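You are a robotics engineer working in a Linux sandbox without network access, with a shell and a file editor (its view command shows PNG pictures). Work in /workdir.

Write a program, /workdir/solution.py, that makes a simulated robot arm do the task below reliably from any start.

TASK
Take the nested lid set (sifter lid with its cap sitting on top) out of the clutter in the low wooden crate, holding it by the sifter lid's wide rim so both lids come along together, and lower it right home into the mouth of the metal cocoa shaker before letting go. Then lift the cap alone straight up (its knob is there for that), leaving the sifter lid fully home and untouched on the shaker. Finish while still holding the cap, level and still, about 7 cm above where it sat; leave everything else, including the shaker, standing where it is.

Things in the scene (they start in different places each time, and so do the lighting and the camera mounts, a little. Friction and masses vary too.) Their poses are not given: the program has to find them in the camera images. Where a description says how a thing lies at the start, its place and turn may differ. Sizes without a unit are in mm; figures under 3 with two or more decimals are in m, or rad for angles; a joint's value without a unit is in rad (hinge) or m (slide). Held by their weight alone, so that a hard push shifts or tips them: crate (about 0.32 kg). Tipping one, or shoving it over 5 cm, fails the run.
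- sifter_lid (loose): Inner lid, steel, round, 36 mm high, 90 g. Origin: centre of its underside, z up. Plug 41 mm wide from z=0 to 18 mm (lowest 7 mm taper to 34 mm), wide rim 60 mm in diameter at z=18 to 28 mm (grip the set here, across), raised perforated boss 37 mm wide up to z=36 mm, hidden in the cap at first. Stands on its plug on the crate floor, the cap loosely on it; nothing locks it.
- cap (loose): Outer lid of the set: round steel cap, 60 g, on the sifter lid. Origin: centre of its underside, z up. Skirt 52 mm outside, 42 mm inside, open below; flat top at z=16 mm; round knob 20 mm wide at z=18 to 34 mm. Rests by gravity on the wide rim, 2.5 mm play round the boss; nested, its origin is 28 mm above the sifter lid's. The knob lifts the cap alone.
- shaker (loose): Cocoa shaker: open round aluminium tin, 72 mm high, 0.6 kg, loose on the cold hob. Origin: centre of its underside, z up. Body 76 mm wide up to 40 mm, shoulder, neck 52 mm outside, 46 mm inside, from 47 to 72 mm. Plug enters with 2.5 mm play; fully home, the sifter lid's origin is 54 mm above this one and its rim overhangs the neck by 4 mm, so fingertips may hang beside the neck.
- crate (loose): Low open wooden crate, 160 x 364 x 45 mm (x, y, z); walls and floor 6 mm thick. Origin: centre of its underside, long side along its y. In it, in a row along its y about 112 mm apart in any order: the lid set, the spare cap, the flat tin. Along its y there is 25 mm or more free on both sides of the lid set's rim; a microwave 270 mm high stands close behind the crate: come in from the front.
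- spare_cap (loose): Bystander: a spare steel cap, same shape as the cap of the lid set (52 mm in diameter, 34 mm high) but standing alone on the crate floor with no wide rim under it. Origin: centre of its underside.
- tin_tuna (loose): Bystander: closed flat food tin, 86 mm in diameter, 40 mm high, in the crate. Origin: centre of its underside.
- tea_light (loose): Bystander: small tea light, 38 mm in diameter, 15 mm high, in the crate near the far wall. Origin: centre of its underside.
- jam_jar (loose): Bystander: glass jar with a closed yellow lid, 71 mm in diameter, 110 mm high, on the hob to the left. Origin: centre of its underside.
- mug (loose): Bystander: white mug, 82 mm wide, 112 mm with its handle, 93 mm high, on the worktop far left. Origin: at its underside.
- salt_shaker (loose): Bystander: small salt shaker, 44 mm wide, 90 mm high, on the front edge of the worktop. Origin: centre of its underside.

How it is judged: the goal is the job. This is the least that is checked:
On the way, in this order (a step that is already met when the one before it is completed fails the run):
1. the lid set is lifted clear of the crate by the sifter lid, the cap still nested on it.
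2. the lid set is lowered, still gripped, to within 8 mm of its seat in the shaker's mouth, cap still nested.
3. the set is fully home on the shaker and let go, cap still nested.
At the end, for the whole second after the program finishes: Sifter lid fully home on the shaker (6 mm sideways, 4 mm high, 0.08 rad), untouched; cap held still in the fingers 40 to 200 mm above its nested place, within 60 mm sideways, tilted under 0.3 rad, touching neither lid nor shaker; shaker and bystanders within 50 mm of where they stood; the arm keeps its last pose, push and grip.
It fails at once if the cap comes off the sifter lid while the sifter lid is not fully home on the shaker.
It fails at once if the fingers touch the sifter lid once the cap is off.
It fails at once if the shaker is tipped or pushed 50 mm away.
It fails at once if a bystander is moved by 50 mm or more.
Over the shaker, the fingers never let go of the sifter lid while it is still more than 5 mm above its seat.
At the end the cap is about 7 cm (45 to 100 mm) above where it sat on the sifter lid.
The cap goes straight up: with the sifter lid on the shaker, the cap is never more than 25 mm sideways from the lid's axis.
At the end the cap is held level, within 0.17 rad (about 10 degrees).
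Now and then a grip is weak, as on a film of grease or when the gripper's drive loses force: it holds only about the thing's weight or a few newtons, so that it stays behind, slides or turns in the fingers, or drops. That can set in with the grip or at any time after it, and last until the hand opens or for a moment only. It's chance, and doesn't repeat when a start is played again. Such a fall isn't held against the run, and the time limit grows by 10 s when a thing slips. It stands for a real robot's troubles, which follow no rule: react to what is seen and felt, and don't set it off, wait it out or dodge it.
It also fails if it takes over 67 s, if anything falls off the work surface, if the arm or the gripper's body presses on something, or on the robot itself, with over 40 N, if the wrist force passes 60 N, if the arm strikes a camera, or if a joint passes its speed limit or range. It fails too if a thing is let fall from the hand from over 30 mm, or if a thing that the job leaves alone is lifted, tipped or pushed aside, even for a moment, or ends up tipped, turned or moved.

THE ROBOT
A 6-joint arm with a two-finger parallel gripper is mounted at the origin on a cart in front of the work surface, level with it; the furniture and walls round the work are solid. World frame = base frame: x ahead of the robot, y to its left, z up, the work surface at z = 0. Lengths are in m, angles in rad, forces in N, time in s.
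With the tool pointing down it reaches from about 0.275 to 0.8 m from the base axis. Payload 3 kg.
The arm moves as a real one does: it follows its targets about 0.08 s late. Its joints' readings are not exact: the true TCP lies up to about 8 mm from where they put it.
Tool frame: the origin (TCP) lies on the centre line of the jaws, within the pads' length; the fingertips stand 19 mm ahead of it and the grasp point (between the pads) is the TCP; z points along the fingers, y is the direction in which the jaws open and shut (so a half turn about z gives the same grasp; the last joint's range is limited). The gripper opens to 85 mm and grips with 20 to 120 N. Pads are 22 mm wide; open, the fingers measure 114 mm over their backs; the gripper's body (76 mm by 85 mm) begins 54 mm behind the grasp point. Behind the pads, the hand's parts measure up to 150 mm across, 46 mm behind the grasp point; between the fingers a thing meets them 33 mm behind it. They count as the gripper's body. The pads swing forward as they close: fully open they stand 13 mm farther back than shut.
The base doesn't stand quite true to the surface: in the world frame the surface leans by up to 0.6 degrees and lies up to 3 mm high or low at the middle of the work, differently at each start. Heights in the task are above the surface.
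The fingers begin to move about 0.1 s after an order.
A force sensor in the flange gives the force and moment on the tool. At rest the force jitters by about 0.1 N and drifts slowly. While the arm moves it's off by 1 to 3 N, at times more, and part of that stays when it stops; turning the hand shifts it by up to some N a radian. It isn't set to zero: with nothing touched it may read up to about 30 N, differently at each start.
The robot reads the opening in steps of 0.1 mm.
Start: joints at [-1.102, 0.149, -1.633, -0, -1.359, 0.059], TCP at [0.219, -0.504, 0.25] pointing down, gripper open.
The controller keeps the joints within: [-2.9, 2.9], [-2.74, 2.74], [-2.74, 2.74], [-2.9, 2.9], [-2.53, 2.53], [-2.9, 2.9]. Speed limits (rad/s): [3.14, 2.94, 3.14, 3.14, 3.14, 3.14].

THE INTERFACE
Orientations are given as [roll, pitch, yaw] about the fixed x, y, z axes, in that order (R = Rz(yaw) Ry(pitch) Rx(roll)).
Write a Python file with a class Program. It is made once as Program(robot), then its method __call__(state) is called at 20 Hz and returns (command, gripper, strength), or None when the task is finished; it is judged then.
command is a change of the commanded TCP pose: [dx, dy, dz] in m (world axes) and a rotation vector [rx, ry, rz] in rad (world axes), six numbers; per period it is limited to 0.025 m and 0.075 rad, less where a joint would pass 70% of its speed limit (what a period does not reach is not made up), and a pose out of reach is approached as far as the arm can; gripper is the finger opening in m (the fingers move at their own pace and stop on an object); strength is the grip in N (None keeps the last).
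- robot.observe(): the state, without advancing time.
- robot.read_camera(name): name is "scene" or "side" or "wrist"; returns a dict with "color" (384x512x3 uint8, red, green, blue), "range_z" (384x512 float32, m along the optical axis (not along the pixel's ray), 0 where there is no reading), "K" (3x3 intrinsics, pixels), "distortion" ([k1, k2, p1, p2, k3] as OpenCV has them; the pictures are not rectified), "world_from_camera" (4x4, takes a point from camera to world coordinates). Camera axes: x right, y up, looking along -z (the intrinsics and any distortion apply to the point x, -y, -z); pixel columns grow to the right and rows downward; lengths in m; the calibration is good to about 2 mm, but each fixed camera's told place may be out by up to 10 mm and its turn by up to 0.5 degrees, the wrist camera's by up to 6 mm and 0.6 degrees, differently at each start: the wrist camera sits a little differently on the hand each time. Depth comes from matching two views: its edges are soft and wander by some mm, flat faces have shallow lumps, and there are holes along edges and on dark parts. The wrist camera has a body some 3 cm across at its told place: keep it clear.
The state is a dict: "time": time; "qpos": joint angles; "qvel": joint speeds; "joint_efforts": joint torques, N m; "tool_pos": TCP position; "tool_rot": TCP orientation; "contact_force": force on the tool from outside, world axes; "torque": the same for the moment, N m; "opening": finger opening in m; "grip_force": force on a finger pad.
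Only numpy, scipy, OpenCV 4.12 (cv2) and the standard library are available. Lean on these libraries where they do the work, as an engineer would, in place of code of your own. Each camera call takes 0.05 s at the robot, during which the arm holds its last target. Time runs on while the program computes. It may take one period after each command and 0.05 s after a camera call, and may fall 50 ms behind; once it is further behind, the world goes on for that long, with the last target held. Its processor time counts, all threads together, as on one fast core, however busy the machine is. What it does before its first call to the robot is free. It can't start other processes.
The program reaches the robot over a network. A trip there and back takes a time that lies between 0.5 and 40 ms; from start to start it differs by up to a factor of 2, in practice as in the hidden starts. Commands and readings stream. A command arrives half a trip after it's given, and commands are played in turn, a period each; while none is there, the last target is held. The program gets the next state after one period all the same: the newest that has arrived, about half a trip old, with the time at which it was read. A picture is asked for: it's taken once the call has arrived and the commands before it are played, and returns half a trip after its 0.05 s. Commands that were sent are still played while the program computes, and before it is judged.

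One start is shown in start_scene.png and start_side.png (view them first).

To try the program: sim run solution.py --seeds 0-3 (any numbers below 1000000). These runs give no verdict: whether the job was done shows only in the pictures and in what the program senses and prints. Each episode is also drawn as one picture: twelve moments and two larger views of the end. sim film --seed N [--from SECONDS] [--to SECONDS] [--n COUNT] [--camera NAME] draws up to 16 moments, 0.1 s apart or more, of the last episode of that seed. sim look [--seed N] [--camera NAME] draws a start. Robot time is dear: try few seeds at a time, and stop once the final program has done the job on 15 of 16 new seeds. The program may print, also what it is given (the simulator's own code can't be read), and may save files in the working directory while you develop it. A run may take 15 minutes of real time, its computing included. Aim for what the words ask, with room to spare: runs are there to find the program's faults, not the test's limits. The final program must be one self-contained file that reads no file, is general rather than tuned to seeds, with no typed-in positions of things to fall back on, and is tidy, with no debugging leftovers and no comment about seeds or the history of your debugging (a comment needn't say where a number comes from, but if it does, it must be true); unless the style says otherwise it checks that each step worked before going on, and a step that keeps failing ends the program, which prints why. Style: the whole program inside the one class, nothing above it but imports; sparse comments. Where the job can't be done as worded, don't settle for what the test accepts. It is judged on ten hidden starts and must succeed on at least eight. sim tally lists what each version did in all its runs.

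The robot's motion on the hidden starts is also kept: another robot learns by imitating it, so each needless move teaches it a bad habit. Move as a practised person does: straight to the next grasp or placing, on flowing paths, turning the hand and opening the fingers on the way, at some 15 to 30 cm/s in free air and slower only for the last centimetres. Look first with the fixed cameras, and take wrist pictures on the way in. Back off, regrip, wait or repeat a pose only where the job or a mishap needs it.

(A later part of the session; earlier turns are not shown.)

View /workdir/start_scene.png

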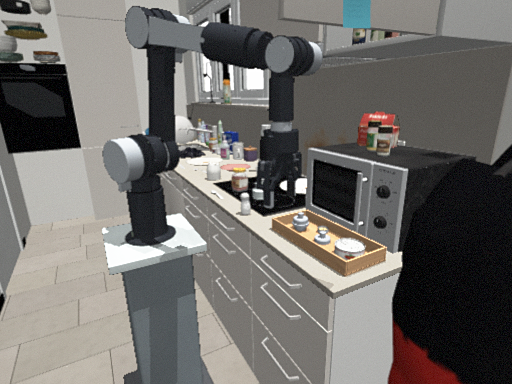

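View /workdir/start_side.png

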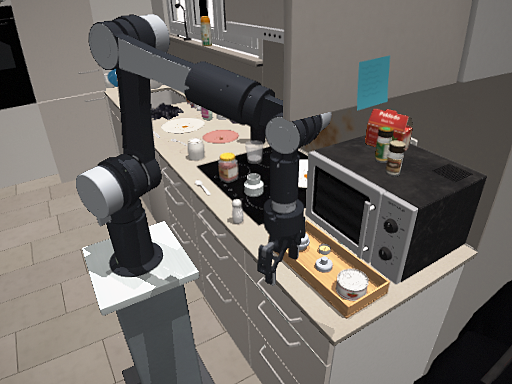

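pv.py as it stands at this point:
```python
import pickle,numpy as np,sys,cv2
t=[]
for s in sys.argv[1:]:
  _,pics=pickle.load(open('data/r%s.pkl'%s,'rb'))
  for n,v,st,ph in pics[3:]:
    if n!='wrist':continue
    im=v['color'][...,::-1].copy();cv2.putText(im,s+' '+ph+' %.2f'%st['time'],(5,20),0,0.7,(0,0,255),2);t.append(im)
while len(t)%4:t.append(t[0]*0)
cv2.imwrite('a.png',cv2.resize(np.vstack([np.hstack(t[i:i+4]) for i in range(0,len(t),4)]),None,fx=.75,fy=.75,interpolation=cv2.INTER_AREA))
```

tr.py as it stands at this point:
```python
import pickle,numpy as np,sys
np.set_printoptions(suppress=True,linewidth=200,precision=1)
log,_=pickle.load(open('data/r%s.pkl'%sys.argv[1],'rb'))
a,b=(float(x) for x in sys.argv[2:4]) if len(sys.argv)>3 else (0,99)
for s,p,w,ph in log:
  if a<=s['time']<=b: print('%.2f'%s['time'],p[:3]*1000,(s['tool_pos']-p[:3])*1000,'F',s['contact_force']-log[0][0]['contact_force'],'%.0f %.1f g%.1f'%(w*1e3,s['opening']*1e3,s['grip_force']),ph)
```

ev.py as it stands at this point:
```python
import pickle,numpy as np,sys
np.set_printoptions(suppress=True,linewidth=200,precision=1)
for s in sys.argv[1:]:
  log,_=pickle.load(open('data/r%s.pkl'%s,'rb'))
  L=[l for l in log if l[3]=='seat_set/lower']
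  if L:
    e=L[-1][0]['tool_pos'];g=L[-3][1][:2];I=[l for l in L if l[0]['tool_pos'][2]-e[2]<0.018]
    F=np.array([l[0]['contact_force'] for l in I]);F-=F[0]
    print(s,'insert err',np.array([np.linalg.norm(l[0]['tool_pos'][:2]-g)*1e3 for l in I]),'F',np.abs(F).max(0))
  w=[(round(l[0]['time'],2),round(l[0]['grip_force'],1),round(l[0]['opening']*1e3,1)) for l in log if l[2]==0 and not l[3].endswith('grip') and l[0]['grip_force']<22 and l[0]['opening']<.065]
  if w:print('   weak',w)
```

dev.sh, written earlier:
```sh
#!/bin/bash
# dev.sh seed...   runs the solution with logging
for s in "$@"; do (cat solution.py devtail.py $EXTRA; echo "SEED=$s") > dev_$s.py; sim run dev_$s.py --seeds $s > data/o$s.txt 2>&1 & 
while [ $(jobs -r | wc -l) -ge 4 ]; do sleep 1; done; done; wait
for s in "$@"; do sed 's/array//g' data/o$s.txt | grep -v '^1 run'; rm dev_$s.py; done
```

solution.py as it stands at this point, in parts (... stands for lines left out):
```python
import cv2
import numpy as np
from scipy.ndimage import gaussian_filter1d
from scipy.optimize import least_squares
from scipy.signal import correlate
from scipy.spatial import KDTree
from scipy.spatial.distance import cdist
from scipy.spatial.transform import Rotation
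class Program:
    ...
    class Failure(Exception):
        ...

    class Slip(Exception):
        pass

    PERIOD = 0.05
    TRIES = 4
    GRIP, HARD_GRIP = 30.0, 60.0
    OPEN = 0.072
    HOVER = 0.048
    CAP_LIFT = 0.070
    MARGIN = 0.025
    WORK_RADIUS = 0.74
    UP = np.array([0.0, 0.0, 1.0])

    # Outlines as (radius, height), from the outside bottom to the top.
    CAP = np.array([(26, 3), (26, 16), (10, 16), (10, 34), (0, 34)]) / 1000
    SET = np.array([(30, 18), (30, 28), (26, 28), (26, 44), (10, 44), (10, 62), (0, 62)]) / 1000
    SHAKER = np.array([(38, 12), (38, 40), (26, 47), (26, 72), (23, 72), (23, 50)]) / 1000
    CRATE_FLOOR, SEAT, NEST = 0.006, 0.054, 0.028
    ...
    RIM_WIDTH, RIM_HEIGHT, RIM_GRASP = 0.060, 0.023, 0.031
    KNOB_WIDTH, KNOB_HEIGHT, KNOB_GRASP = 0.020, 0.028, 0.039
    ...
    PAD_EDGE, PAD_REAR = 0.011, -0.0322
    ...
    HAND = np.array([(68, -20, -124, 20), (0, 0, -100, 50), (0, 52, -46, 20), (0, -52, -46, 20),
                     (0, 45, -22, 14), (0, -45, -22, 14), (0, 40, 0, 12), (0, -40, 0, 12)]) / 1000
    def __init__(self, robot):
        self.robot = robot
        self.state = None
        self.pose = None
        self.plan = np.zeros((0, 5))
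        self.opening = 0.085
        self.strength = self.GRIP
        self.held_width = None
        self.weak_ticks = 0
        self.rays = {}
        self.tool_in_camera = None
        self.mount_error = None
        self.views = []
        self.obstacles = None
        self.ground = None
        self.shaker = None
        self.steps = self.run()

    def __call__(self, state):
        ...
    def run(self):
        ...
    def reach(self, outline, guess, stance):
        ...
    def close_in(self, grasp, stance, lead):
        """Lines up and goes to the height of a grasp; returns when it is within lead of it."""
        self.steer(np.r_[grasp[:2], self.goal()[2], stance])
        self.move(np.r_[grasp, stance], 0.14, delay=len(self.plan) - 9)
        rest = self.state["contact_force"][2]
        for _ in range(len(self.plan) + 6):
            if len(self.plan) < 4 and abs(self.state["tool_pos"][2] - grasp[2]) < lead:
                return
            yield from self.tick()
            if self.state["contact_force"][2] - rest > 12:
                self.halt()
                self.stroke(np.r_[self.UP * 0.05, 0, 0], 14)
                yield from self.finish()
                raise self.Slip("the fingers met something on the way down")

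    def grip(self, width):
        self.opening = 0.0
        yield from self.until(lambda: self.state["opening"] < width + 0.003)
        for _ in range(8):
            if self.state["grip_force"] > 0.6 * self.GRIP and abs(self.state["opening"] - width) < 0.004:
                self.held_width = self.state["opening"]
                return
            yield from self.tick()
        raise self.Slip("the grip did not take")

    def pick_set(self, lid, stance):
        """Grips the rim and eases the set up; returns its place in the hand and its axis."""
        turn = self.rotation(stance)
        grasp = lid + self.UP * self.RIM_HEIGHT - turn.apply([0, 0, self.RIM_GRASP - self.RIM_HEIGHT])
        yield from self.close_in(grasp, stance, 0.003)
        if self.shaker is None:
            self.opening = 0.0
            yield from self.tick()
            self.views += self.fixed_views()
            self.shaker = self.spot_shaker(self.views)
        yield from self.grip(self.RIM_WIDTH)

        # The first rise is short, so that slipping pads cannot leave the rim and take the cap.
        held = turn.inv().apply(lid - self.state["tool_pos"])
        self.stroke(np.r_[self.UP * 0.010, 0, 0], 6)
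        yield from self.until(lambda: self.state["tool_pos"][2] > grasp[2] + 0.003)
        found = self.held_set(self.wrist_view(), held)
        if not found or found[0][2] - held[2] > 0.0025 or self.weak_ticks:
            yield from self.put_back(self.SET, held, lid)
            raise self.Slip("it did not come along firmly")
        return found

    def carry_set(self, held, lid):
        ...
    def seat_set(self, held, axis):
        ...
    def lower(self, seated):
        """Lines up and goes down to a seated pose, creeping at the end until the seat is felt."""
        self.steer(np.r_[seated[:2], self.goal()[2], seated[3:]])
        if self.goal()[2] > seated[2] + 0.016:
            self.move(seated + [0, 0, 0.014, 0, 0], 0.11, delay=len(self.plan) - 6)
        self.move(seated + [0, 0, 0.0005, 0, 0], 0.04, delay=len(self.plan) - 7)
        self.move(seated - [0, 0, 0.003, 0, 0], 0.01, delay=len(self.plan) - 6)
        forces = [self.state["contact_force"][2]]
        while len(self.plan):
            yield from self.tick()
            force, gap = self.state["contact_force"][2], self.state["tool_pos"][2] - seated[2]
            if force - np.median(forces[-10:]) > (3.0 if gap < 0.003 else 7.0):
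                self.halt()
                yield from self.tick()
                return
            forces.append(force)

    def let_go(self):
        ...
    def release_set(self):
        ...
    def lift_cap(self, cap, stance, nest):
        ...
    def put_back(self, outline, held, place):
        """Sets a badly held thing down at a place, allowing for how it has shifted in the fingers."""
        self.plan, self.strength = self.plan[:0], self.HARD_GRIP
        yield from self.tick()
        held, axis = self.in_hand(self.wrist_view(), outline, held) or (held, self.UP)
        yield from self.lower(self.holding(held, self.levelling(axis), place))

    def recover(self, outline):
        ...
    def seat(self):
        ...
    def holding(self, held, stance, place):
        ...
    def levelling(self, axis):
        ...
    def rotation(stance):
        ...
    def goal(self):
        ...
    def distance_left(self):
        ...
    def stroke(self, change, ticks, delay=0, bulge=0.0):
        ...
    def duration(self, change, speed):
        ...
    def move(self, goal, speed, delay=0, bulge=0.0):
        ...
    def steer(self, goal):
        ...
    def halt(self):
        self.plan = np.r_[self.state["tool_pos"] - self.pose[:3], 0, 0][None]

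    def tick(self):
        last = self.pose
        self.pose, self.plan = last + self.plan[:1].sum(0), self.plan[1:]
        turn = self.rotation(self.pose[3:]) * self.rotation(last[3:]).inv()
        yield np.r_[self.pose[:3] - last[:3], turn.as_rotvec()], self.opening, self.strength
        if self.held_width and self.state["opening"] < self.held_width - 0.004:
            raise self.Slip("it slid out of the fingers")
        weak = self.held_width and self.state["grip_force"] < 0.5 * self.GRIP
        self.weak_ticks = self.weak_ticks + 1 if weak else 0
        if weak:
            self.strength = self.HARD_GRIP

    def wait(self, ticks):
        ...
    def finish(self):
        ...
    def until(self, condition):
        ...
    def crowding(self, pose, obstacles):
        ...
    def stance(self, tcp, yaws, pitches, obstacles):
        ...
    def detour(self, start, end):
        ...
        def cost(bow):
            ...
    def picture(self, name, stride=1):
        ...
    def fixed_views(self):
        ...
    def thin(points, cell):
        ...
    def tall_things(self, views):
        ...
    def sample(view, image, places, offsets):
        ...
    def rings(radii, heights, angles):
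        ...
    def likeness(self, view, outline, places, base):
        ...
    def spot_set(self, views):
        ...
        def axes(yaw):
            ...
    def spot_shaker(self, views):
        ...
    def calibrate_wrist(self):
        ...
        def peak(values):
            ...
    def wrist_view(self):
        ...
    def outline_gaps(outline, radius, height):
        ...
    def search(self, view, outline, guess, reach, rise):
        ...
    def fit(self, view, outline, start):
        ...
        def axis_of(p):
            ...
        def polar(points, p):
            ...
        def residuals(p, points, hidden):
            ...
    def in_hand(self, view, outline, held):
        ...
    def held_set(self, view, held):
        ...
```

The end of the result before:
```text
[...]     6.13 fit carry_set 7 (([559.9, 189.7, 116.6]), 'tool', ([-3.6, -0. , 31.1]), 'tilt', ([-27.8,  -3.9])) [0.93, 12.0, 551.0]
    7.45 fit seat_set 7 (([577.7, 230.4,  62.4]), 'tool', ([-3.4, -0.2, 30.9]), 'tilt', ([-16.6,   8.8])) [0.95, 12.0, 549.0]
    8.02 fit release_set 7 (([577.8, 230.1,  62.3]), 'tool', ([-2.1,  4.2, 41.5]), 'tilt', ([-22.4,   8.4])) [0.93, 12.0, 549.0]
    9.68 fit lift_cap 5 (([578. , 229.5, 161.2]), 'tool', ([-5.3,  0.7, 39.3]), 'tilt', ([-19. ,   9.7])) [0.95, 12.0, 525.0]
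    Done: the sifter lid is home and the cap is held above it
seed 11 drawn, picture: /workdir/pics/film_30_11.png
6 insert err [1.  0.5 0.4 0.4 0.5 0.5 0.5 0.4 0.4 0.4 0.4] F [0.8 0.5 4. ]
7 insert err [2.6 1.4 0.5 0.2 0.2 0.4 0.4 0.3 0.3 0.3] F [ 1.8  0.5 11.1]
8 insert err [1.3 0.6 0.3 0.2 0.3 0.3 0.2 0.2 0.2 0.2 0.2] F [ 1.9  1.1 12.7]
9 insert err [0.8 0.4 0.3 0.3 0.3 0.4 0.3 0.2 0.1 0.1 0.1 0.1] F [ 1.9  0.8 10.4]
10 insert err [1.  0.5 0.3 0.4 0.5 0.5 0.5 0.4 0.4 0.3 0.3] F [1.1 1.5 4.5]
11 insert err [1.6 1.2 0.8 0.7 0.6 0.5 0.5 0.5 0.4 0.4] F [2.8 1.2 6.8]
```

```bash
cd /workdir; cat > inj.py <<'E'
def meddle(s,o):
    ph,k,kind=CASES[SEED]
    if o is None: return o
    if s.phase().startswith(ph) and not s.phase().endswith(('grip','close_in')) or getattr(s,'cnt',0)>k: s.cnt=getattr(s,'cnt',0)+1
    c=getattr(s,'cnt',0)
    if kind=='drop' and k<c<=k+2:
        print('%.2f inject'%s.state['time']);return o[0],(0.061 if 'cap' not in ph else 0.021),o[2]
    return o
Program.meddle=meddle
CASES={12:('carry_set',6,'drop'),13:('carry_set',25,'drop'),14:('seat_set',9,'drop'),15:('lift_cap',17,'drop'),16:('lift_cap',8,'drop'),17:('carry_set',12,'drop')}
E
EXTRA=inj.py ./dev.sh 12 13 14 15 16 17 | cut -c1-170; python3 pv.py 12 13 17
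```

View /workdir/a.png

```text
seed 12: ran (9.06 s)
  peaks (forces smoothed over 0.04 s; joint_speed as a share of its limit): {'wrist_N': 19.12, 'joint_speed': 0.16}
  printed:
    1.73 fit reach 7 (([ 463.6, -302.6,   14.6]), 'tool', ([ 35.7, -36. , 119.4]), 'tilt', ([-19.6,   9. ])) [0.86, 12.0, 572.0]
    3.22 fit pick_set 7 (([ 462. , -301.9,   14.6]), 'tool', ([-0.3, -0.1, 34.5]), 'tilt', ([-15.2,   8.7])) [0.96, 12.0, 594.0]
    3.33 fit pick_set/put_back 7 (([ 461.5, -301.8,   18.2]), 'tool', ([-0.6, -0.2, 34.5]), 'tilt', ([-9.4,  6.3])) [0.96, 12.0, 588.0]
    Lid set: it did not come along firmly
    4.45 fit recover 7 (([ 464.2, -303.3,   14.6]), 'tool', ([-0.2,  0.5, 34.5]), 'tilt', ([-13.2,  12. ])) [0.96, 12.0, 545.0]
    5.26 fit pick_set 7 (([ 463. , -302.4,   17. ]), 'tool', ([-1. , -0.3, 32.6]), 'tilt', ([-4.4, -0.5])) [0.95, 12.0, 546.0]
    5.62 inject
    5.67 inject
    5.87 fit carry_set/put_back 7 None None
    Lid set: it slid out of the fingers
    6.63 fit recover 7 None [0.39, 0.0, 561.0]
    7.70 fit recover 7 None [0.4, 0.0, 427.0]
    Stopped: what slipped is not found standing upright
seed 12 drawn, picture: /workdir/pics/film_34_12.png
seed 13: ran (7.74 s)
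  peaks (forces smoothed over 0.04 s; joint_speed as a share of its limit): {'wrist_N': 21.12, 'joint_speed': 0.21}
  printed:
    1.98 fit reach 7 (([ 438.2, -190.8,   10.5]), 'tool', ([ 20.2, -34.3, 117.7]), 'tilt', ([-8.3, 10.1])) [0.9, 12.0, 542.0]
    3.42 fit pick_set 7 (([ 435.3, -190.3,   13.8]), 'tool', ([-1.3, -0.2, 31.6]), 'tilt', ([-0.1,  6.3])) [0.96, 12.0, 600.0]
    4.72 inject
    4.78 inject
    Lid set: it slid out of the fingers
    5.62 fit recover 7 None [0.29, 0.0, 498.0]
    6.38 fit recover 7 None [0.24, 0.0, 510.0]
    Stopped: what slipped is not found standing upright
seed 13 drawn, picture: /workdir/pics/film_31_13.png
seed 14: stopped at 5.87 s: the force at the wrist passed 60 N (5.87 s)
  peaks (forces smoothed over 0.04 s; joint_speed as a share of its limit): {'wrist_N': 62.83, 'joint_speed': 0.19}
  printed:
    1.73 fit reach 7 (([ 431.8, -270.3,   13. ]), 'tool', ([ 32.6, -38.1, 122.7]), 'tilt', ([-12.2,   6.7])) [0.87, 12.0, 528.0]
    3.21 fit pick_set 7 (([ 429.9, -269.6,   15.3]), 'tool', ([-0.5, -0.4, 32.5]), 'tilt', ([-10.7,   4.6])) [0.95, 12.0, 574.0]
    5.03 fit carry_set 6 (([471.4,  59.3,  11.1]), 'tool', ([ 36.2, -28.7, 138.2]), 'tilt', ([0., 0.])) [0.72, 12.0, 571.0]
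    5.03 fit carry_set 7 (([459.6,  14.2, 116.7]), 'tool', ([-0.4, -0.3, 32.5]), 'tilt', ([-25.4,  -4. ])) [0.96, 12.0, 568.0]
    5.54 inject
    5.59 inject
    Lid set: it slid out of the fingers
seed 14 drawn, picture: /workdir/pics/film_33_14.png
seed 15: ran (13.72 s)
  peaks (forces smoothed over 0.04 s; joint_speed as a share of its limit): {'wrist_N': 19.56, 'joint_speed': 0.16}
  printed:
    1.77 fit reach 7 (([ 456. , -266.9,    5.7]), 'tool', ([ 30.1, -41.4, 129.1]), 'tilt', ([  1.2, -12.1])) [0.88, 12.0, 512.0]
    3.32 fit pick_set 7 (([ 454.8, -266.5,    8.9]), 'tool', ([ 0. ,  0.1, 31.4]), 'tilt', ([ 3.2, -3.6])) [0.94, 11.0, 558.0]
    5.43 fit carry_set 6 (([577.6, 118.1,   8.5]), 'tool', ([ 39. , -23.1, 134.2]), 'tilt', ([0., 0.])) [0.73, 12.0, 491.0]
    5.43 fit carry_set 7 (([561.6,  75.1, 111.1]), 'tool', ([-0.2, -0.2, 31.4]), 'tilt', ([ 3.3, -9.3])) [0.97, 12.0, 554.0]
    6.64 fit seat_set 7 (([578. , 118.6,  63. ]), 'tool', ([ 0.3, -0.2, 31.4]), 'tilt', ([ 4.9, -3.4])) [0.96, 12.0, 551.0]
    7.20 fit release_set 7 (([578. , 118.4,  63. ]), 'tool', ([ 4.7,  2.7, 42. ]), 'tilt', ([-2. , -0.6])) [0.94, 12.0, 539.0]
    8.66 inject
    8.71 inject
    8.86 fit lift_cap 5 None None
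    Cap: it slid out of the fingers
    9.78 fit recover 5 (([577.4, 119.6,  90.8]), 'tool', ([  0.5,  -1.9, 111.6]), 'tilt', ([-3.1, -9.7])) [0.91, 12.0, 495.0]
    12.29 fit lift_cap 5 (([578.3, 119.9, 162. ]), 'tool', ([ 0.3,  0.1, 39.3]), 'tilt', ([7.6, 7.7])) [0.96, 12.0, 491.0]
    Done: the sifter lid is home and the cap is held above it
seed 15 drawn, picture: /workdir/pics/film_32_15.png
seed 16: ran (13.41 s)
  peaks (forces smoothed over 0.04 s; joint_speed as a share of its limit): {'wrist_N': 19.39, 'joint_speed': 0.17}
  printed:
    1.68 fit reach 7 (([ 455.7, -298.1,   15.2]), 'tool', ([ 27.1, -43.6, 120.7]), 'tilt', ([-1.3, 12.8])) [0.89, 12.0, 541.0]
    3.15 fit pick_set 7 (([ 454.1, -297.4,   18.2]), 'tool', ([-0.5, -0.1, 31.3]), 'tilt', ([1.5, 9.2])) [0.95, 12.0, 549.0]
    5.66 fit carry_set 6 (([532.1, 206.6,  12.6]), 'tool', ([ 31.7, -30.5, 139.3]), 'tilt', ([0., 0.])) [0.73, 12.0, 570.0]
    5.66 fit carry_set 7 (([530.4, 162. , 120.6]), 'tool', ([-0.4, -0.3, 31.3]), 'tilt', ([-17.2,   0.4])) [0.95, 12.0, 542.0]
    6.97 fit seat_set 7 (([532. , 207. ,  66.8]), 'tool', ([-0.4, -0.3, 31.2]), 'tilt', ([-8.1,  8.9])) [0.96, 12.0, 542.0]
    7.53 fit release_set 7 (([531.9, 206.7,  66.8]), 'tool', ([ 4.1,  2.3, 42. ]), 'tilt', ([-4.5, 10.1])) [0.95, 12.0, 596.0]
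    8.53 inject
    8.58 inject
    Cap: it slid out of the fingers
    9.63 fit recover 5 (([533.1, 208.4,  94.7]), 'tool', ([  1.3,  -0.3, 100.9]), 'tilt', ([-7.9,  3.7])) [0.9, 12.0, 540.0]
    11.99 fit lift_cap 5 (([532.9, 207.6, 166.8]), 'tool', ([-0. ,  0.4, 39. ]), 'tilt', ([-0.9, 12.3])) [0.96, 12.0, 475.0]
    Done: the sifter lid is home and the cap is held above it
seed 16 drawn, picture: /workdir/pics/film_35_16.png
seed 17: ran (6.87 s, 0.06 s of it while the program computed)
  peaks (forces smoothed over 0.04 s; joint_speed as a share of its limit): {'wrist_N': 16.69, 'joint_speed': 0.26}
  printed:
    1.48 fit reach 7 (([ 437.8, -467.1,    8.8]), 'tool', ([ 40.5,  -7.9, 130.3]), 'tilt', ([-14.9,  -0.9])) [0.82, 12.0, 519.0]
    3.07 fit pick_set 7 (([ 436.4, -465.6,   12.4]), 'tool', ([-1.4, -0.3, 31.5]), 'tilt', ([-1.8,  4.3])) [0.96, 12.0, 558.0]
    3.73 inject
    3.78 inject
    Lid set: it slid out of the fingers
    4.63 fit recover 7 None [0.39, 0.0, 452.0]
    5.45 fit recover 7 None [0.38, 0.0, 460.0]
    Stopped: what slipped is not found standing upright
seed 17 drawn, picture: /workdir/pics/film_36_17.png
```

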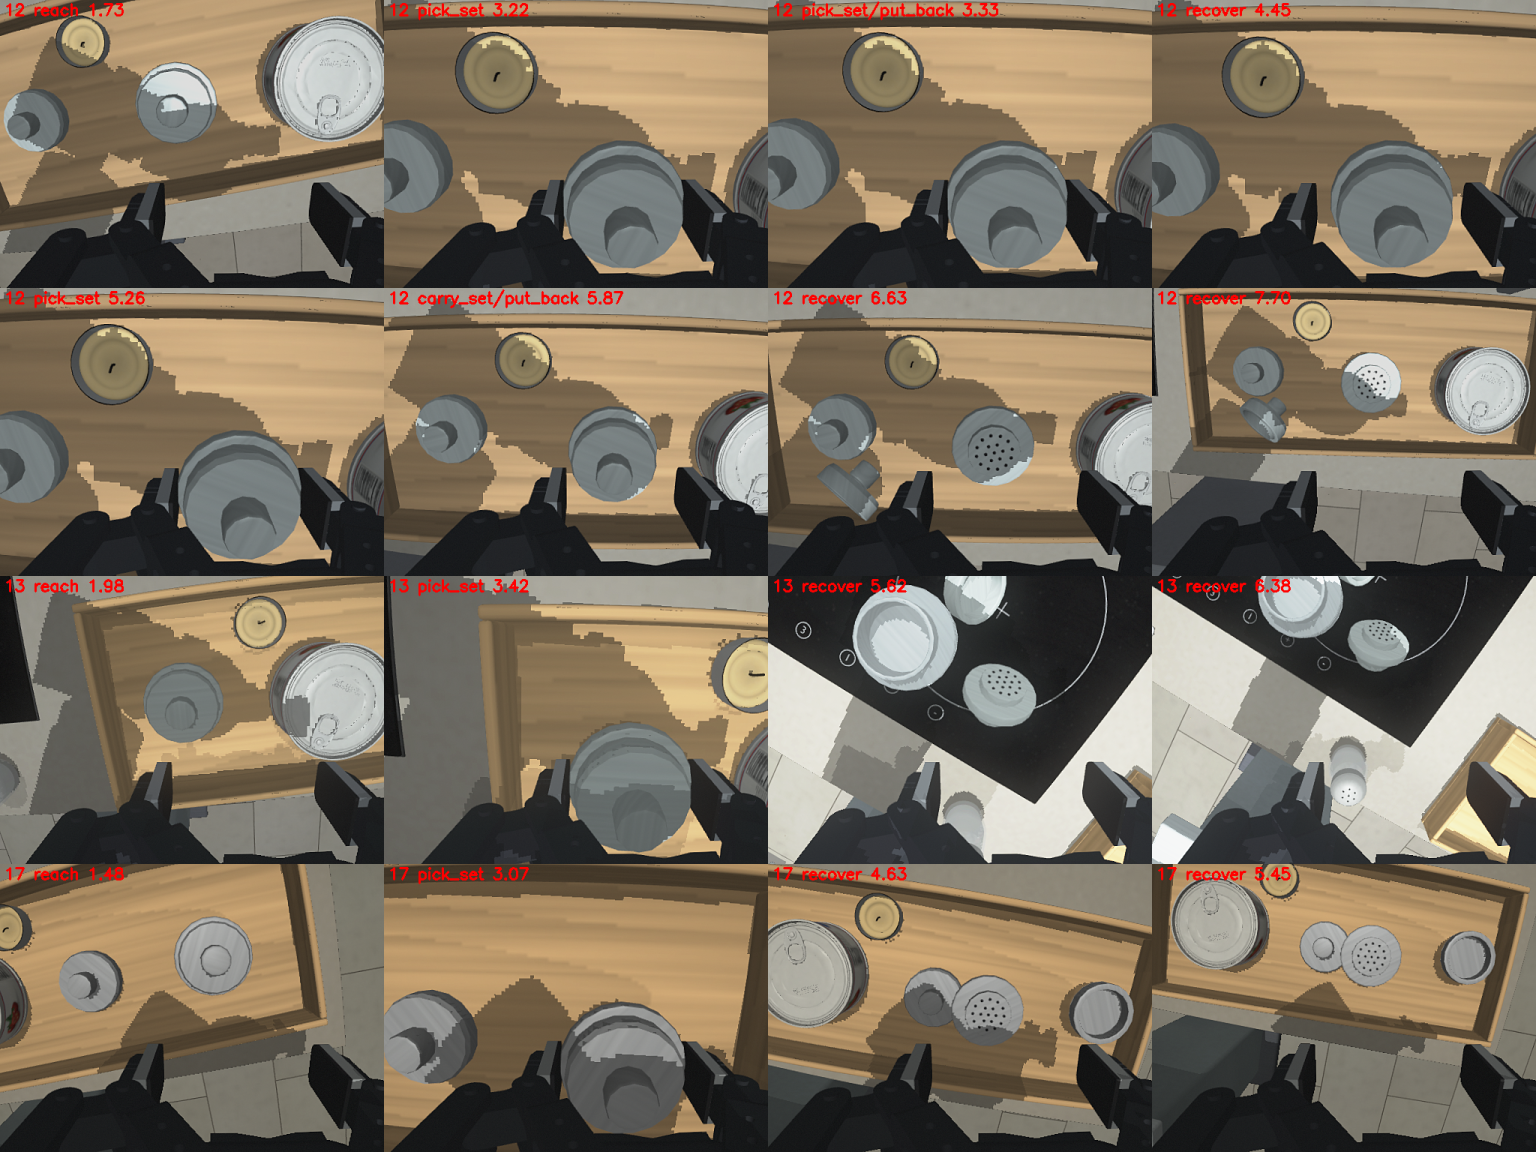

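```bash
cd /workdir; python3 tr.py 12 2.8 5.4; python3 ev.py 12; sim film --seed 14 --from 5.3 --to 5.9 --n 6 --camera wrist
```

```text
2.92 [ 463.6 -302.6   46. ] [ 0.3 -0.5  0.2] F [-2.8  3.1 14.9] 0 58.7 g29.9 pick_set
2.97 [ 463.6 -302.6   47.7] [ 0.4 -0.5 -1.5] F [ 0.1 -0.2 19.7] 0 58.7 g30.7 pick_set
3.02 [ 463.6 -302.6   50.6] [ 0.4 -0.5 -4.4] F [-0.2  0.1 19.5] 0 58.7 g30.7 pick_set
3.07 [ 463.6 -302.6   53.4] [ 0.4 -0.5 -7.2] F [ 0.  -0.3 19.6] 0 58.7 g30.7 pick_set
3.12 [ 463.6 -302.6   55.1] [ 0.3 -0.4 -9.1] F [ 1.  -1.  -0.8] 0 58.5 g32.9 pick_set
3.17 [ 463.6 -302.6   55.6] [-0.1 -0.2 -8.8] F [ 0.7 -1.3 -1. ] 0 59.4 g11.1 pick_set
3.22 [ 463.6 -302.6   55.6] [-1.1  0.4 -6.9] F [ 0.5 -1.4  2.1] 0 58.4 g29.0 pick_set/put_back
3.33 [ 463.8 -302.6   55.4] [-1.7  0.6 -2.8] F [ 0.3 -0.5 -1.4] 0 57.1 g64.1 pick_set/put_back/lower
3.45 [ 464.1 -302.7   54.6] [-1.7  0.6 -0.9] F [ 0.2 -1.  -1.4] 0 57.1 g64.1 pick_set/put_back/lower
3.50 [ 464.2 -302.7   53.2] [-2.   0.7  0.6] F [-0.1 -0.6 -1.5] 0 57.1 g64.1 pick_set/put_back/lower
3.55 [ 464.2 -302.7   51.6] [-2.   0.7  2.2] F [-0.  -0.2 -1.5] 0 57.1 g64.1 pick_set/put_back/lower
3.60 [ 464.2 -302.7   50.1] [-2.   0.7  3.7] F [ 0.2 -0.6 -1.6] 0 57.1 g64.1 pick_set/put_back/lower
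3.65 [ 464.2 -302.7   49. ] [-2.   0.7  4.8] F [ 0.3 -0.5 -1.5] 0 57.1 g64.1 pick_set/put_back/lower
3.70 [ 464.2 -302.7   48.4] [-1.9  0.6  5.4] F [ 0.1 -0.4 -1.2] 0 57.1 g64.1 pick_set/put_back/lower
3.75 [ 464.2 -302.7   48. ] [-1.3  0.3  5.3] F [ 0.  -0.3 -1.8] 0 57.1 g64.1 pick_set/put_back/lower
3.80 [ 464.2 -302.7   47.6] [-0.7 -0.1  4.6] F [ 0.  -0.7 -1.7] 0 57.1 g64.1 pick_set/put_back/lower
3.85 [ 464.2 -302.7   47.2] [-0.6 -0.1  3.8] F [ 0.2 -0.3 -1.8] 0 57.1 g64.1 pick_set/put_back/lower
3.90 [ 464.2 -302.7   46.8] [-0.7 -0.   3.1] F [ 0.2 -0.2 -1.6] 0 57.1 g64.1 pick_set/put_back/lower
3.95 [ 463.5 -302.8   49.1] [0. 0. 0.] F [-0.4  1.8  9.4] 0 57.1 g65.2 pick_set/put_back/lower
4.00 [ 464.  -303.    49.1] [0. 0. 0.] F [-1.9  0.6  6.9] 72 57.1 g65.1 recover
4.05 [ 464.  -303.    49.1] [ 0.2 -0.1  0.1] F [-0.4 -0.5  0.5] 72 57.1 g64.4 recover
4.10 [ 464.  -303.    49.1] [ 0.2 -0.1  0.1] F [-0.1 -0.5  0.4] 72 57.1 g64.3 recover
4.15 [ 464.  -303.    49.1] [ 0.2 -0.1  0.1] F [-0.3 -0.6 -0.1] 72 61.9 g0.0 recover
4.20 [ 464.  -303.    49.1] [ 0.2 -0.1  0.1] F [-0.1 -0.4 -0.1] 72 68.9 g0.0 recover
4.25 [ 464.  -303.    49.1] [ 0.2 -0.1  0.1] F [ 0.  -0.2 -0.1] 72 71.8 g0.0 recover
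4.30 [ 464.  -303.    49.1] [0.2 0.  0.1] F [ 0.1 -0.3 -0.1] 72 72.0 g0.0 recover
4.35 [ 464.  -303.    49.1] [0.3 0.2 0. ] F [ 0.2 -0.3 -0.4] 72 72.0 g0.0 recover
4.40 [ 464.  -303.    49.1] [0.3 0.2 0. ] F [ 0.4 -0.4 -0.1] 72 72.0 g0.0 recover
4.45 [ 464.  -303.1   48.2] [0.3 0.3 0.9] F [-0.2 -0.5 -0.2] 72 72.0 g0.0 pick_set/close_in
4.56 [ 464.1 -303.2   46.5] [0.2 0.4 2.6] F [ 0.1 -0.5 -0. ] 72 72.0 g0.0 pick_set/close_in
4.61 [ 464.2 -303.3   45.6] [0.1 0.5 3.5] F [ 0.1 -0.4 -0.3] 72 72.0 g0.0 pick_set/close_in
4.66 [ 464.2 -303.3   45.6] [0.1 0.5 3.4] F [-0.2 -0.4 -0. ] 72 72.0 g0.0 pick_set/close_in
4.71 [ 464.2 -303.3   45.6] [0.1 0.5 2.8] F [ 0.3 -0.1  0. ] 0 72.0 g0.0 pick_set/grip
4.76 [ 464.2 -303.3   45.6] [0.3 0.4 2.1] F [ 0.5 -0.1  0.1] 0 72.0 g0.0 pick_set/grip
4.81 [ 464.2 -303.3   45.6] [0.5 0.3 1.6] F [ 0.3 -0.5  0. ] 0 72.0 g0.0 pick_set/grip
4.86 [ 464.2 -303.3   45.6] [0.5 0.2 1.3] F [-0.1 -0.7  0.1] 0 67.4 g0.0 pick_set/grip
4.91 [ 464.2 -303.3   45.6] [0.5 0.2 1.2] F [-0.  -0.8  0.5] 0 60.3 g0.3 pick_set/grip
4.96 [ 464.2 -303.3   46.1] [0.8 0.1 1.1] F [-2.7  1.5 10.6] 0 58.5 g29.7 pick_set
5.01 [ 464.2 -303.3   47.7] [ 0.9 -0.  -0.5] F [-1.9  0.6  7. ] 0 58.5 g30.6 pick_set
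5.06 [ 464.2 -303.3   50.6] [ 1.   0.  -3.4] F [-1.8  0.5  6.9] 0 58.5 g30.6 pick_set
5.11 [ 464.2 -303.3   53.5] [ 0.9  0.  -6.3] F [-1.8  0.3  7.2] 0 58.5 g30.6 pick_set
5.16 [ 464.2 -303.3   55.2] [ 1.  -0.  -7.9] F [-1.2  0.1  5.4] 0 58.5 g31.0 pick_set
5.21 [ 464.2 -303.3   55.6] [ 0.7  0.2 -7.8] F [ 0.5 -0.9 -1.8] 0 58.4 g32.4 pick_set
5.26 [ 464.2 -303.3   55.8] [ 0.   0.6 -6.4] F [ 0.7 -0.6 -1.3] 0 58.4 g32.4 carry_set
5.37 [ 464.2 -303.3   56.7] [ 0.1  0.5 -3.6] F [ 0.3 -0.8 -1.7] 0 58.4 g32.4 carry_set
   weak [(3.17, 11.1, 59.4), (5.77, 0.0, 60.8), (5.82, 0.0, 61.0), (5.87, 0.0, 56.3)]
picture: /workdir/pics/part_0_14.png
```

View /workdir/pics/part_0_14.png

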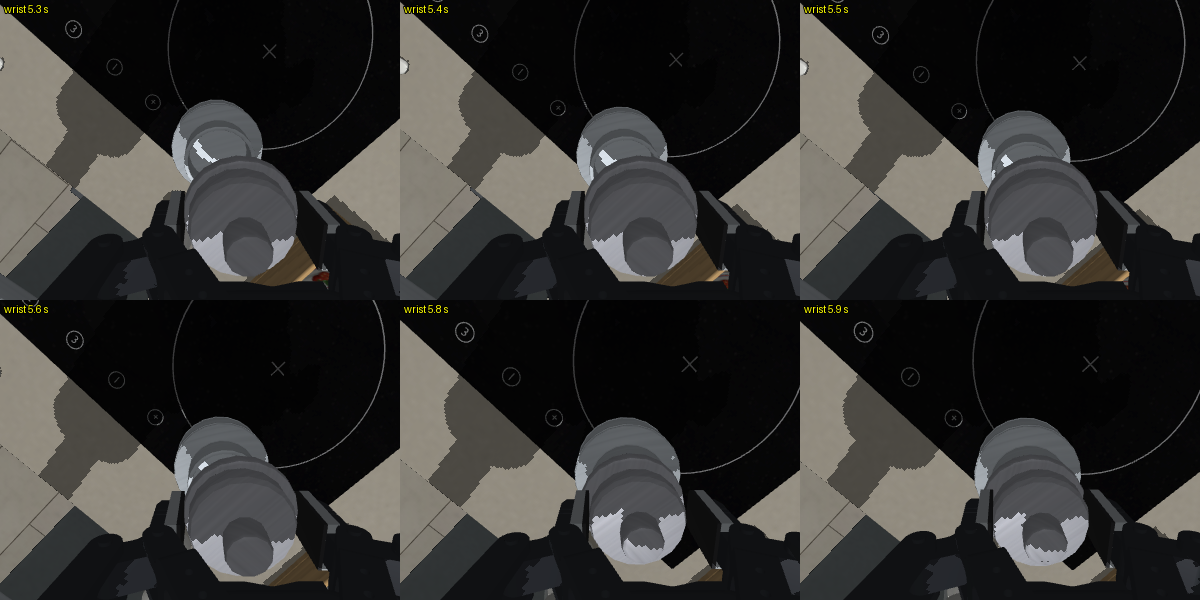

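```bash
cd /workdir; python3 - <<'E'
s=open('solution.py').read()
def rep(a,b):
    global s
    assert a in s,a
    s=s.replace(a,b)
rep('''    def grip(self, width):
        self.opening = 0.0
''','''    def grip(self, width):
        self.opening = width - self.SQUEEZE
''')
rep('''            self.opening = 0.0
            yield from self.tick()
''','''            self.opening = self.RIM_WIDTH - self.SQUEEZE
            yield from self.tick()
''')
rep("    OPEN = 0.072\n","    # Pads that lose the rim stop short of the cap's skirt.\n    SQUEEZE = 0.0065\n    OPEN = 0.072\n")
rep('self.held_width = self.state["opening"]','self.held_width = width')
rep("self.held_width - 0.004","self.held_width - 0.0047")
rep('''        self.plan = np.r_[self.state["tool_pos"] - self.pose[:3], 0, 0][None]
''','''        """Drops the plan and brakes any descent."""
        lag = self.state["tool_pos"][2] - self.pose[2]
        self.plan = np.r_[self.UP * np.clip(1.3 * lag, 0, 0.024), 0, 0][None]
''')
rep('''seated[2] + 0.016:
            self.move(seated + [0, 0, 0.014, 0, 0], 0.11''','''seated[2] + 0.022:
            self.move(seated + [0, 0, 0.019, 0, 0], 0.11''')
rep("self.move(seated + [0, 0, 0.0005, 0, 0], 0.04, delay=len(self.plan) - 7)","self.move(seated + [0, 0, 0.0005, 0, 0], 0.045, delay=len(self.plan) - 7)")
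rep("        self.plan, self.strength = self.plan[:0], self.HARD_GRIP\n","        self.halt()\n")
rep("        # The first rise is short, so that slipping pads cannot leave the rim and take the cap.\n","        # The first rise is short, so that slipping pads cannot leave the rim.\n")
open('solution.py','w').write(s)
E
cat > inj.py <<'E'
def meddle(s,o):
    ph,k,kind=CASES[SEED]
    if o is None: return o
    if s.phase().startswith(ph) and not s.phase().endswith(('grip','close_in')) or getattr(s,'cnt',0)>k: s.cnt=getattr(s,'cnt',0)+1
    c=getattr(s,'cnt',0)
    if kind=='drop' and k<c<=k+2:
        print('%.2f inject'%s.state['time']);return o[0],(0.061 if 'cap' not in ph else 0.021),o[2]
    s.fake= kind=='weak' and k<c<=k+8
    return o
Program.meddle=meddle
_c=Program.__call__
def call(s,st):
    if getattr(s,'fake',False): st=dict(st,grip_force=2.0)
    return _c(s,st)
Program.__call__=call
_s=Program.search
def search(s,view,outline,*a):
    f=_s(s,view,outline,*a)
    if CASES[SEED][2]=='miss' and outline is s.SHAKER and f and not hasattr(s,'missed'):
        s.missed=1;return f[0]+[0.009,0,0],f[1]
    return f
Program.search=search
CASES={14:('seat_set',9,'drop'),18:('carry_set',4,'weak'),19:('lift_cap',16,'weak'),20:('x',0,'miss')}
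E
EXTRA=inj.py ./dev.sh 14 18 19 20 | cut -c1-170; python3 ev.py 14 18 19 20;  python3 tr.py 19 2.5 3.6
cat > off3.py <<'E'
import pickle,numpy as np
from solution import Program,Rotation
class R:
    def read_camera(s,n): return s.d
r=R();_,pics=pickle.load(open('data/r9.pkl','rb'));p=Program(r)
for i,(n,v,st,ph) in enumerate(pics):
    r.d=v;p.state=st
    if i==0:p.calibrate_wrist();continue
    if n!='wrist' or ph not in('carry_set','lift_cap'):continue
    O,h,g=(p.SET,.031,.008) if 'set' in ph else (p.CAP,.039,.011)
    for a in(.15,.3,.45,-.15,-.3,-.45):
      for dz in (0,.008):
        w=p.wrist_view();c=w['tcp']+w['turn'].apply([0,0,g]);Rr=Rotation.from_rotvec(w['turn'].apply([0,a,0]))
        w['points']=Rr.apply(w['points']-c)+c-[0,0,dz];w['eye']=Rr.apply(w['eye']-c)+c
        f=p.in_hand(w,O,np.array([0,0,h]));print(ph,a,dz,f and np.arccos(f[1][2]).round(2),end='; ')
    print()
E
python3 off3.py
```

```text
seed 14: ran (11.87 s)
  peaks (forces smoothed over 0.04 s; joint_speed as a share of its limit): {'wrist_N': 21.85, 'joint_speed': 0.19}
  printed:
    1.73 fit reach 7 (([ 431.8, -270.3,   13. ]), 'tool', ([ 32.6, -38.1, 122.7]), 'tilt', ([-12.2,   6.7])) [0.87, 12.0, 528.0]
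    3.21 fit pick_set 7 (([ 429.9, -269.6,   15.3]), 'tool', ([-0.5, -0.4, 32.5]), 'tilt', ([-10.7,   4.6])) [0.95, 12.0, 574.0]
    5.03 fit carry_set 6 (([471.4,  59.3,  11.1]), 'tool', ([ 36.2, -28.7, 138.2]), 'tilt', ([0., 0.])) [0.72, 12.0, 571.0]
    5.03 fit carry_set 7 (([459.6,  14.2, 116.7]), 'tool', ([-0.4, -0.3, 32.5]), 'tilt', ([-25.4,  -4. ])) [0.96, 12.0, 568.0]
    5.54 inject
    5.59 inject
    Lid set: it slid out of the fingers
    6.29 fit recover 7 (([469.8,  57.5,  64.1]), 'tool', ([-1.8,  0.8, 48.1]), 'tilt', ([-11.5,  -9.6])) [0.95, 12.0, 534.0]
    7.36 fit pick_set 7 (([467.2,  56.5,  66. ]), 'tool', ([-1.1,  1.7, 33.2]), 'tilt', ([ -9.6, -12.6])) [0.95, 12.0, 576.0]
    8.22 fit seat_set 7 (([474. ,  56.9,  64. ]), 'tool', ([-1.3,  1.7, 33.2]), 'tilt', ([-13.8, -10.5])) [0.95, 12.0, 575.0]
    8.79 fit release_set 7 (([473.8,  56.8,  64.1]), 'tool', ([ 1.5,  5.1, 47.7]), 'tilt', ([-12. ,  -7.1])) [0.94, 12.0, 538.0]
    10.45 fit lift_cap 5 (([473.3,  55.2, 163.4]), 'tool', ([-1.7,  0.2, 39.8]), 'tilt', ([ 1.4, 11.1])) [0.96, 12.0, 577.0]
    Done: the sifter lid is home and the cap is held above it
seed 14 drawn, picture: /workdir/pics/film_37_14.png
seed 18: ran (12.71 s)
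  peaks (forces smoothed over 0.04 s; joint_speed as a share of its limit): {'wrist_N': 20.31, 'joint_speed': 0.18}
  printed:
    1.68 fit reach 7 (([ 430.2, -271.6,   12.2]), 'tool', ([ 21.7, -52.3, 124.5]), 'tilt', ([-16.6,   2.7])) [0.89, 12.0, 521.0]
    3.12 fit pick_set 7 (([ 428. , -270.6,   15.1]), 'tool', ([-0.5, -0.1, 31.5]), 'tilt', ([-12. ,   6.1])) [0.96, 12.0, 548.0]
    3.53 fit carry_set/put_back 7 (([ 427.2, -270.5,   36. ]), 'tool', ([-0.8,  0.2, 31.8]), 'tilt', ([-4.9,  8.9])) [0.95, 12.0, 543.0]
    Lid set: the grip went weak
    5.05 fit recover 7 (([ 430.4, -272.1,   12.2]), 'tool', ([-0.8,  0.3, 31.6]), 'tilt', ([-11.2,   4.2])) [0.95, 11.0, 558.0]
    5.62 fit pick_set 7 (([ 429.1, -271.2,   14.7]), 'tool', ([-0.6,  0.2, 32.1]), 'tilt', ([-10.8,   2.1])) [0.95, 12.0, 546.0]
    7.63 fit carry_set 6 (([475. , 100.7,  12.6]), 'tool', ([ 32.5, -31.2, 135.7]), 'tilt', ([0., 0.])) [0.75, 12.0, 595.0]
    7.63 fit carry_set 7 (([465.8,  55.6, 116. ]), 'tool', ([-0.7, -0. , 32.1]), 'tilt', ([-16.1,  -8.9])) [0.95, 12.0, 541.0]
    9.05 fit seat_set 7 (([475.5, 100.9,  66.1]), 'tool', ([-0.5, -0. , 32. ]), 'tilt', ([-13.7,  -4.3])) [0.95, 12.0, 542.0]
    9.62 fit release_set 7 (([475.5, 100.6,  66.1]), 'tool', ([ 4.2,  2.6, 44.6]), 'tilt', ([-13.9,  -2.4])) [0.94, 12.0, 581.0]
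    11.28 fit lift_cap 5 (([475.3, 100. , 165.2]), 'tool', ([-0.8,  0.3, 39.3]), 'tilt', ([-3.9, 10.8])) [0.95, 12.0, 470.0]
    Done: the sifter lid is home and the cap is held above it
seed 18 drawn, picture: /workdir/pics/film_39_18.png
seed 19: ran (14.72 s)
  peaks (forces smoothed over 0.04 s; joint_speed as a share of its limit): {'wrist_N': 17.28, 'joint_speed': 0.28}
  printed:
    1.48 fit reach 7 (([ 461.9, -456.7,    9.8]), 'tool', ([ 33.4, -14.4, 134.2]), 'tilt', ([-16.5,  -2.4])) [0.78, 12.0, 480.0]
    3.06 fit pick_set 7 (([ 460.5, -454.8,   13.3]), 'tool', ([-5.5, -0.7, 31.4]), 'tilt', ([-18.8,  -8.8])) [0.94, 12.0, 571.0]
    5.62 fit carry_set 6 (([593.8,  49.3,  11.5]), 'tool', ([ 23.6,   0.4, 144.3]), 'tilt', ([0., 0.])) [0.68, 12.0, 472.0]
    5.62 fit carry_set 7 (([555.1,  14.7, 115.9]), 'tool', ([-5.5, -0.7, 31.5]), 'tilt', ([-19.7, -20.4])) [0.93, 12.0, 562.0]
    6.92 fit seat_set 7 (([594.8,  50.6,  65.8]), 'tool', ([-4.5, -0.7, 31.5]), 'tilt', ([ -9.9, -12.8])) [0.93, 12.0, 553.0]
    7.48 fit release_set 7 (([594.7,  50.5,  65.6]), 'tool', ([-3.8,  4.2, 43.5]), 'tilt', ([-15.5, -11.4])) [0.91, 12.0, 536.0]
    9.15 fit lift_cap 5 (([595. ,  49.8, 164.4]), 'tool', ([-6. ,  0.4, 39. ]), 'tilt', ([-10.3,  -9.8])) [0.93, 12.0, 534.0]
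    9.32 fit lift_cap/put_back 5 (([594.9,  49.8, 164.5]), 'tool', ([-6. ,  0.3, 38.9]), 'tilt', ([-11.3,  -7.5])) [0.94, 12.0, 532.0]
    Cap: it was not held firm and level
    11.68 fit recover 5 (([595.1,  50.8,  93.5]), 'tool', ([-5.9,  0.3, 39. ]), 'tilt', ([-12.2, -14.6])) [0.92, 12.0, 580.0]
    13.30 fit lift_cap 5 (([594.7,  51. , 164.8]), 'tool', ([-5.7,  0.2, 38.9]), 'tilt', ([-11.9,  -2.5])) [0.94, 12.0, 541.0]
    Done: the sifter lid is home and the cap is held above it
seed 19 drawn, picture: /workdir/pics/film_38_19.png
seed 20: ran (13.17 s)
  peaks (forces smoothed over 0.04 s; joint_speed as a share of its limit): {'wrist_N': 41.59, 'joint_speed': 0.21}
  printed:
    1.48 fit reach 7 (([ 417.4, -384.7,   15. ]), 'tool', ([ 31.3, -33.7, 125.2]), 'tilt', ([-9. ,  0.5])) [0.87, 12.0, 521.0]
    3.02 fit pick_set 7 (([ 416.2, -384. ,   19.2]), 'tool', ([ 0.7,  0.1, 31.6]), 'tilt', ([-5.9, 14.2])) [0.95, 12.0, 543.0]
    5.43 fit carry_set 6 (([507. , 101.6,  10.9]), 'tool', ([ 41.6, -23. , 141.1]), 'tilt', ([0., 0.])) [0.72, 12.0, 570.0]
    5.43 fit carry_set 7 (([496.9,  55.4, 120.4]), 'tool', ([ 0.5, -0.3, 31.5]), 'tilt', ([-17.6,   0.8])) [0.95, 12.0, 597.0]
    6.24 fit seat_set 7 (([517.5, 102.8,  82.9]), 'tool', ([ 1.2, -0.4, 30.7]), 'tilt', ([-40.7,  -1. ])) [0.96, 12.0, 596.0]
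    Lid set: the plug did not go home
    6.24 fit seat_set/carry_set 6 None [0.25, 1.0, 460.0]
    6.24 fit seat_set/carry_set 7 (([517.5, 102.6,  82.9]), 'tool', ([ 1.1, -0.4, 30.8]), 'tilt', ([-41.2,   2.6])) [0.96, 12.0, 597.0]
    7.22 fit seat_set/carry_set 6 (([506.5, 101.3,  10.7]), 'tool', ([ 46.2,   3.1, 143.7]), 'tilt', ([0., 0.])) [0.71, 12.0, 569.0]
    7.22 fit seat_set/carry_set 7 (([477.7,  65.8, 123.2]), 'tool', ([ 0.8, -0.2, 31.1]), 'tilt', ([-29.7,  16.6])) [0.96, 12.0, 591.0]
    9.53 fit seat_set 7 (([506.1, 102.2,  65.5]), 'tool', ([ 0.6, -0.8, 31.1]), 'tilt', ([-13. ,  14.6])) [0.95, 12.0, 596.0]
    10.09 fit release_set 7 (([505.7, 101.9,  65.3]), 'tool', ([ 4.1,  2.4, 43.3]), 'tilt', ([-6.9, 18.6])) [0.93, 12.0, 584.0]
    11.75 fit lift_cap 5 (([506.7, 102. , 164.4]), 'tool', ([ 0.6,  0.3, 39.6]), 'tilt', ([-1. , 16.2])) [0.96, 12.0, 475.0]
    Done: the sifter lid is home and the cap is held above it
seed 20 drawn, picture: /workdir/pics/film_40_20.png
14 insert err [5.4 5.9 5.3 3.9 2.4 1.9 1.7 1.4 1.4 1.4 1.5 1.5 1.6 1.7 1.7 1.8] F [4.3 1.4 7.9]
18 insert err [0.6 0.3 0.4 0.4 0.3 0.3 0.3 0.2 0.2 0.1 0.1 0.1 0.2] F [0.9 1.3 6.5]
19 insert err [2.2 1.3 1.  0.9 0.8 0.7 0.7 0.6 0.5 0.4 0.4 0.4] F [1.4 1.8 4.2]
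20 insert err [0.1 0.1 0.2 0.3 0.3 0.3 0.2 0.1 0.1 0.1 0.1] F [ 1.8  1.  13.4]
2.54 [ 460.3 -456.7   40.7] [ 0.1 -0.4  0.6] F [-1.1 -0.2 -0.9] 54 72.0 g0.0 pick_set/grip
2.71 [ 460.3 -456.7   41.1] [ 0.4 -0.6  0.3] F [-4.   3.  12.2] 54 58.7 g30.2 pick_set
2.76 [ 460.3 -456.7   42.8] [ 0.4 -0.6 -1.4] F [-3.3  1.2 17. ] 54 58.5 g31.9 pick_set
2.81 [ 460.3 -456.7   45.7] [ 0.4 -0.6 -4.3] F [-3.4  1.1 16.5] 54 58.5 g31.9 pick_set
2.86 [ 460.3 -456.7   48.6] [ 0.4 -0.6 -7.1] F [-3.5  0.9 16.5] 54 58.5 g31.9 pick_set
2.91 [ 460.3 -456.7   50.2] [ 0.4 -0.6 -8.7] F [-2.6  0.1  8.4] 54 58.5 g31.3 pick_set
2.96 [ 460.3 -456.7   50.7] [ 0.3 -0.4 -8.6] F [-0.3 -0.5 -2.2] 54 58.5 g32.5 pick_set
3.01 [ 460.3 -456.7   50.7] [-0.3  0.4 -7.4] F [-0.5 -0.  -2.1] 54 58.5 g32.5 pick_set
3.06 [ 460.3 -456.7   50.9] [-0.7  1.1 -6. ] F [-0.3 -0.1 -2.4] 54 58.5 g32.5 carry_set
3.17 [ 460.3 -456.7   51.8] [-0.4  1.  -4.2] F [-0.3  0.3 -2.6] 54 58.5 g32.5 carry_set
3.22 [ 460.3 -456.7   54. ] [-0.3  0.9 -5.7] F [-1.   0.5 -2.5] 54 58.5 g32.5 carry_set
3.27 [ 460.3 -456.7   58. ] [-0.4  1.  -9. ] F [-1.1  0.9 -3.3] 54 58.5 g32.5 carry_set
3.32 [ 460.3 -456.7   64. ] [ -0.6   1.4 -13.7] F [-0.6  0.7 -3.5] 54 58.5 g32.5 carry_set
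3.37 [ 460.3 -456.6   71.8] [ -0.9   1.9 -19.2] F [-0.4  0.5 -3.9] 54 58.5 g32.5 carry_set
3.42 [ 460.2 -456.3   80.9] [ -1.3   2.4 -24.4] F [-0.7  0.1 -3.4] 54 58.5 g32.5 carry_set
3.47 [ 460.  -455.4   90.7] [ -1.7   1.8 -28. ] F [-1.1  0.9 -3.1] 54 58.5 g32.5 carry_set
3.52 [ 459.7 -453.6  100.8] [ -1.4  -0.3 -29.2] F [-0.4 -0.5 -2.2] 54 58.5 g32.5 carry_set
3.57 [ 459.2 -450.6  110.6] [ -0.5  -3.7 -28.5] F [-0.3  0.7 -2.7] 54 58.5 g32.5 carry_set
carry_set 0.15 0 0.16; carry_set 0.15 0.008 0.16; carry_set 0.3 0 0.31; carry_set 0.3 0.008 0.31; carry_set 0.45 0 0.46; carry_set 0.45 0.008 0.46; carry_set -0.15 0 0.14; carry_set -0.15 0.008 0.14; carry_set -0.3 0 0.29; carry_set -0.3 0.008 None; carry_set -0.45 0 0.44; carry_set -0.45 0.008 None; 
lift_cap 0.15 0 0.14; lift_cap 0.15 0.008 0.14; lift_cap 0.3 0 0.29; lift_cap 0.3 0.008 0.29; lift_cap 0.45 0 0.44; lift_cap 0.45 0.008 0.44; lift_cap -0.15 0 0.16; lift_cap -0.15 0.008 0.16; lift_cap -0.3 0 0.31; lift_cap -0.3 0.008 0.31; lift_cap -0.45 0 0.46; lift_cap -0.45 0.008 0.46;
```

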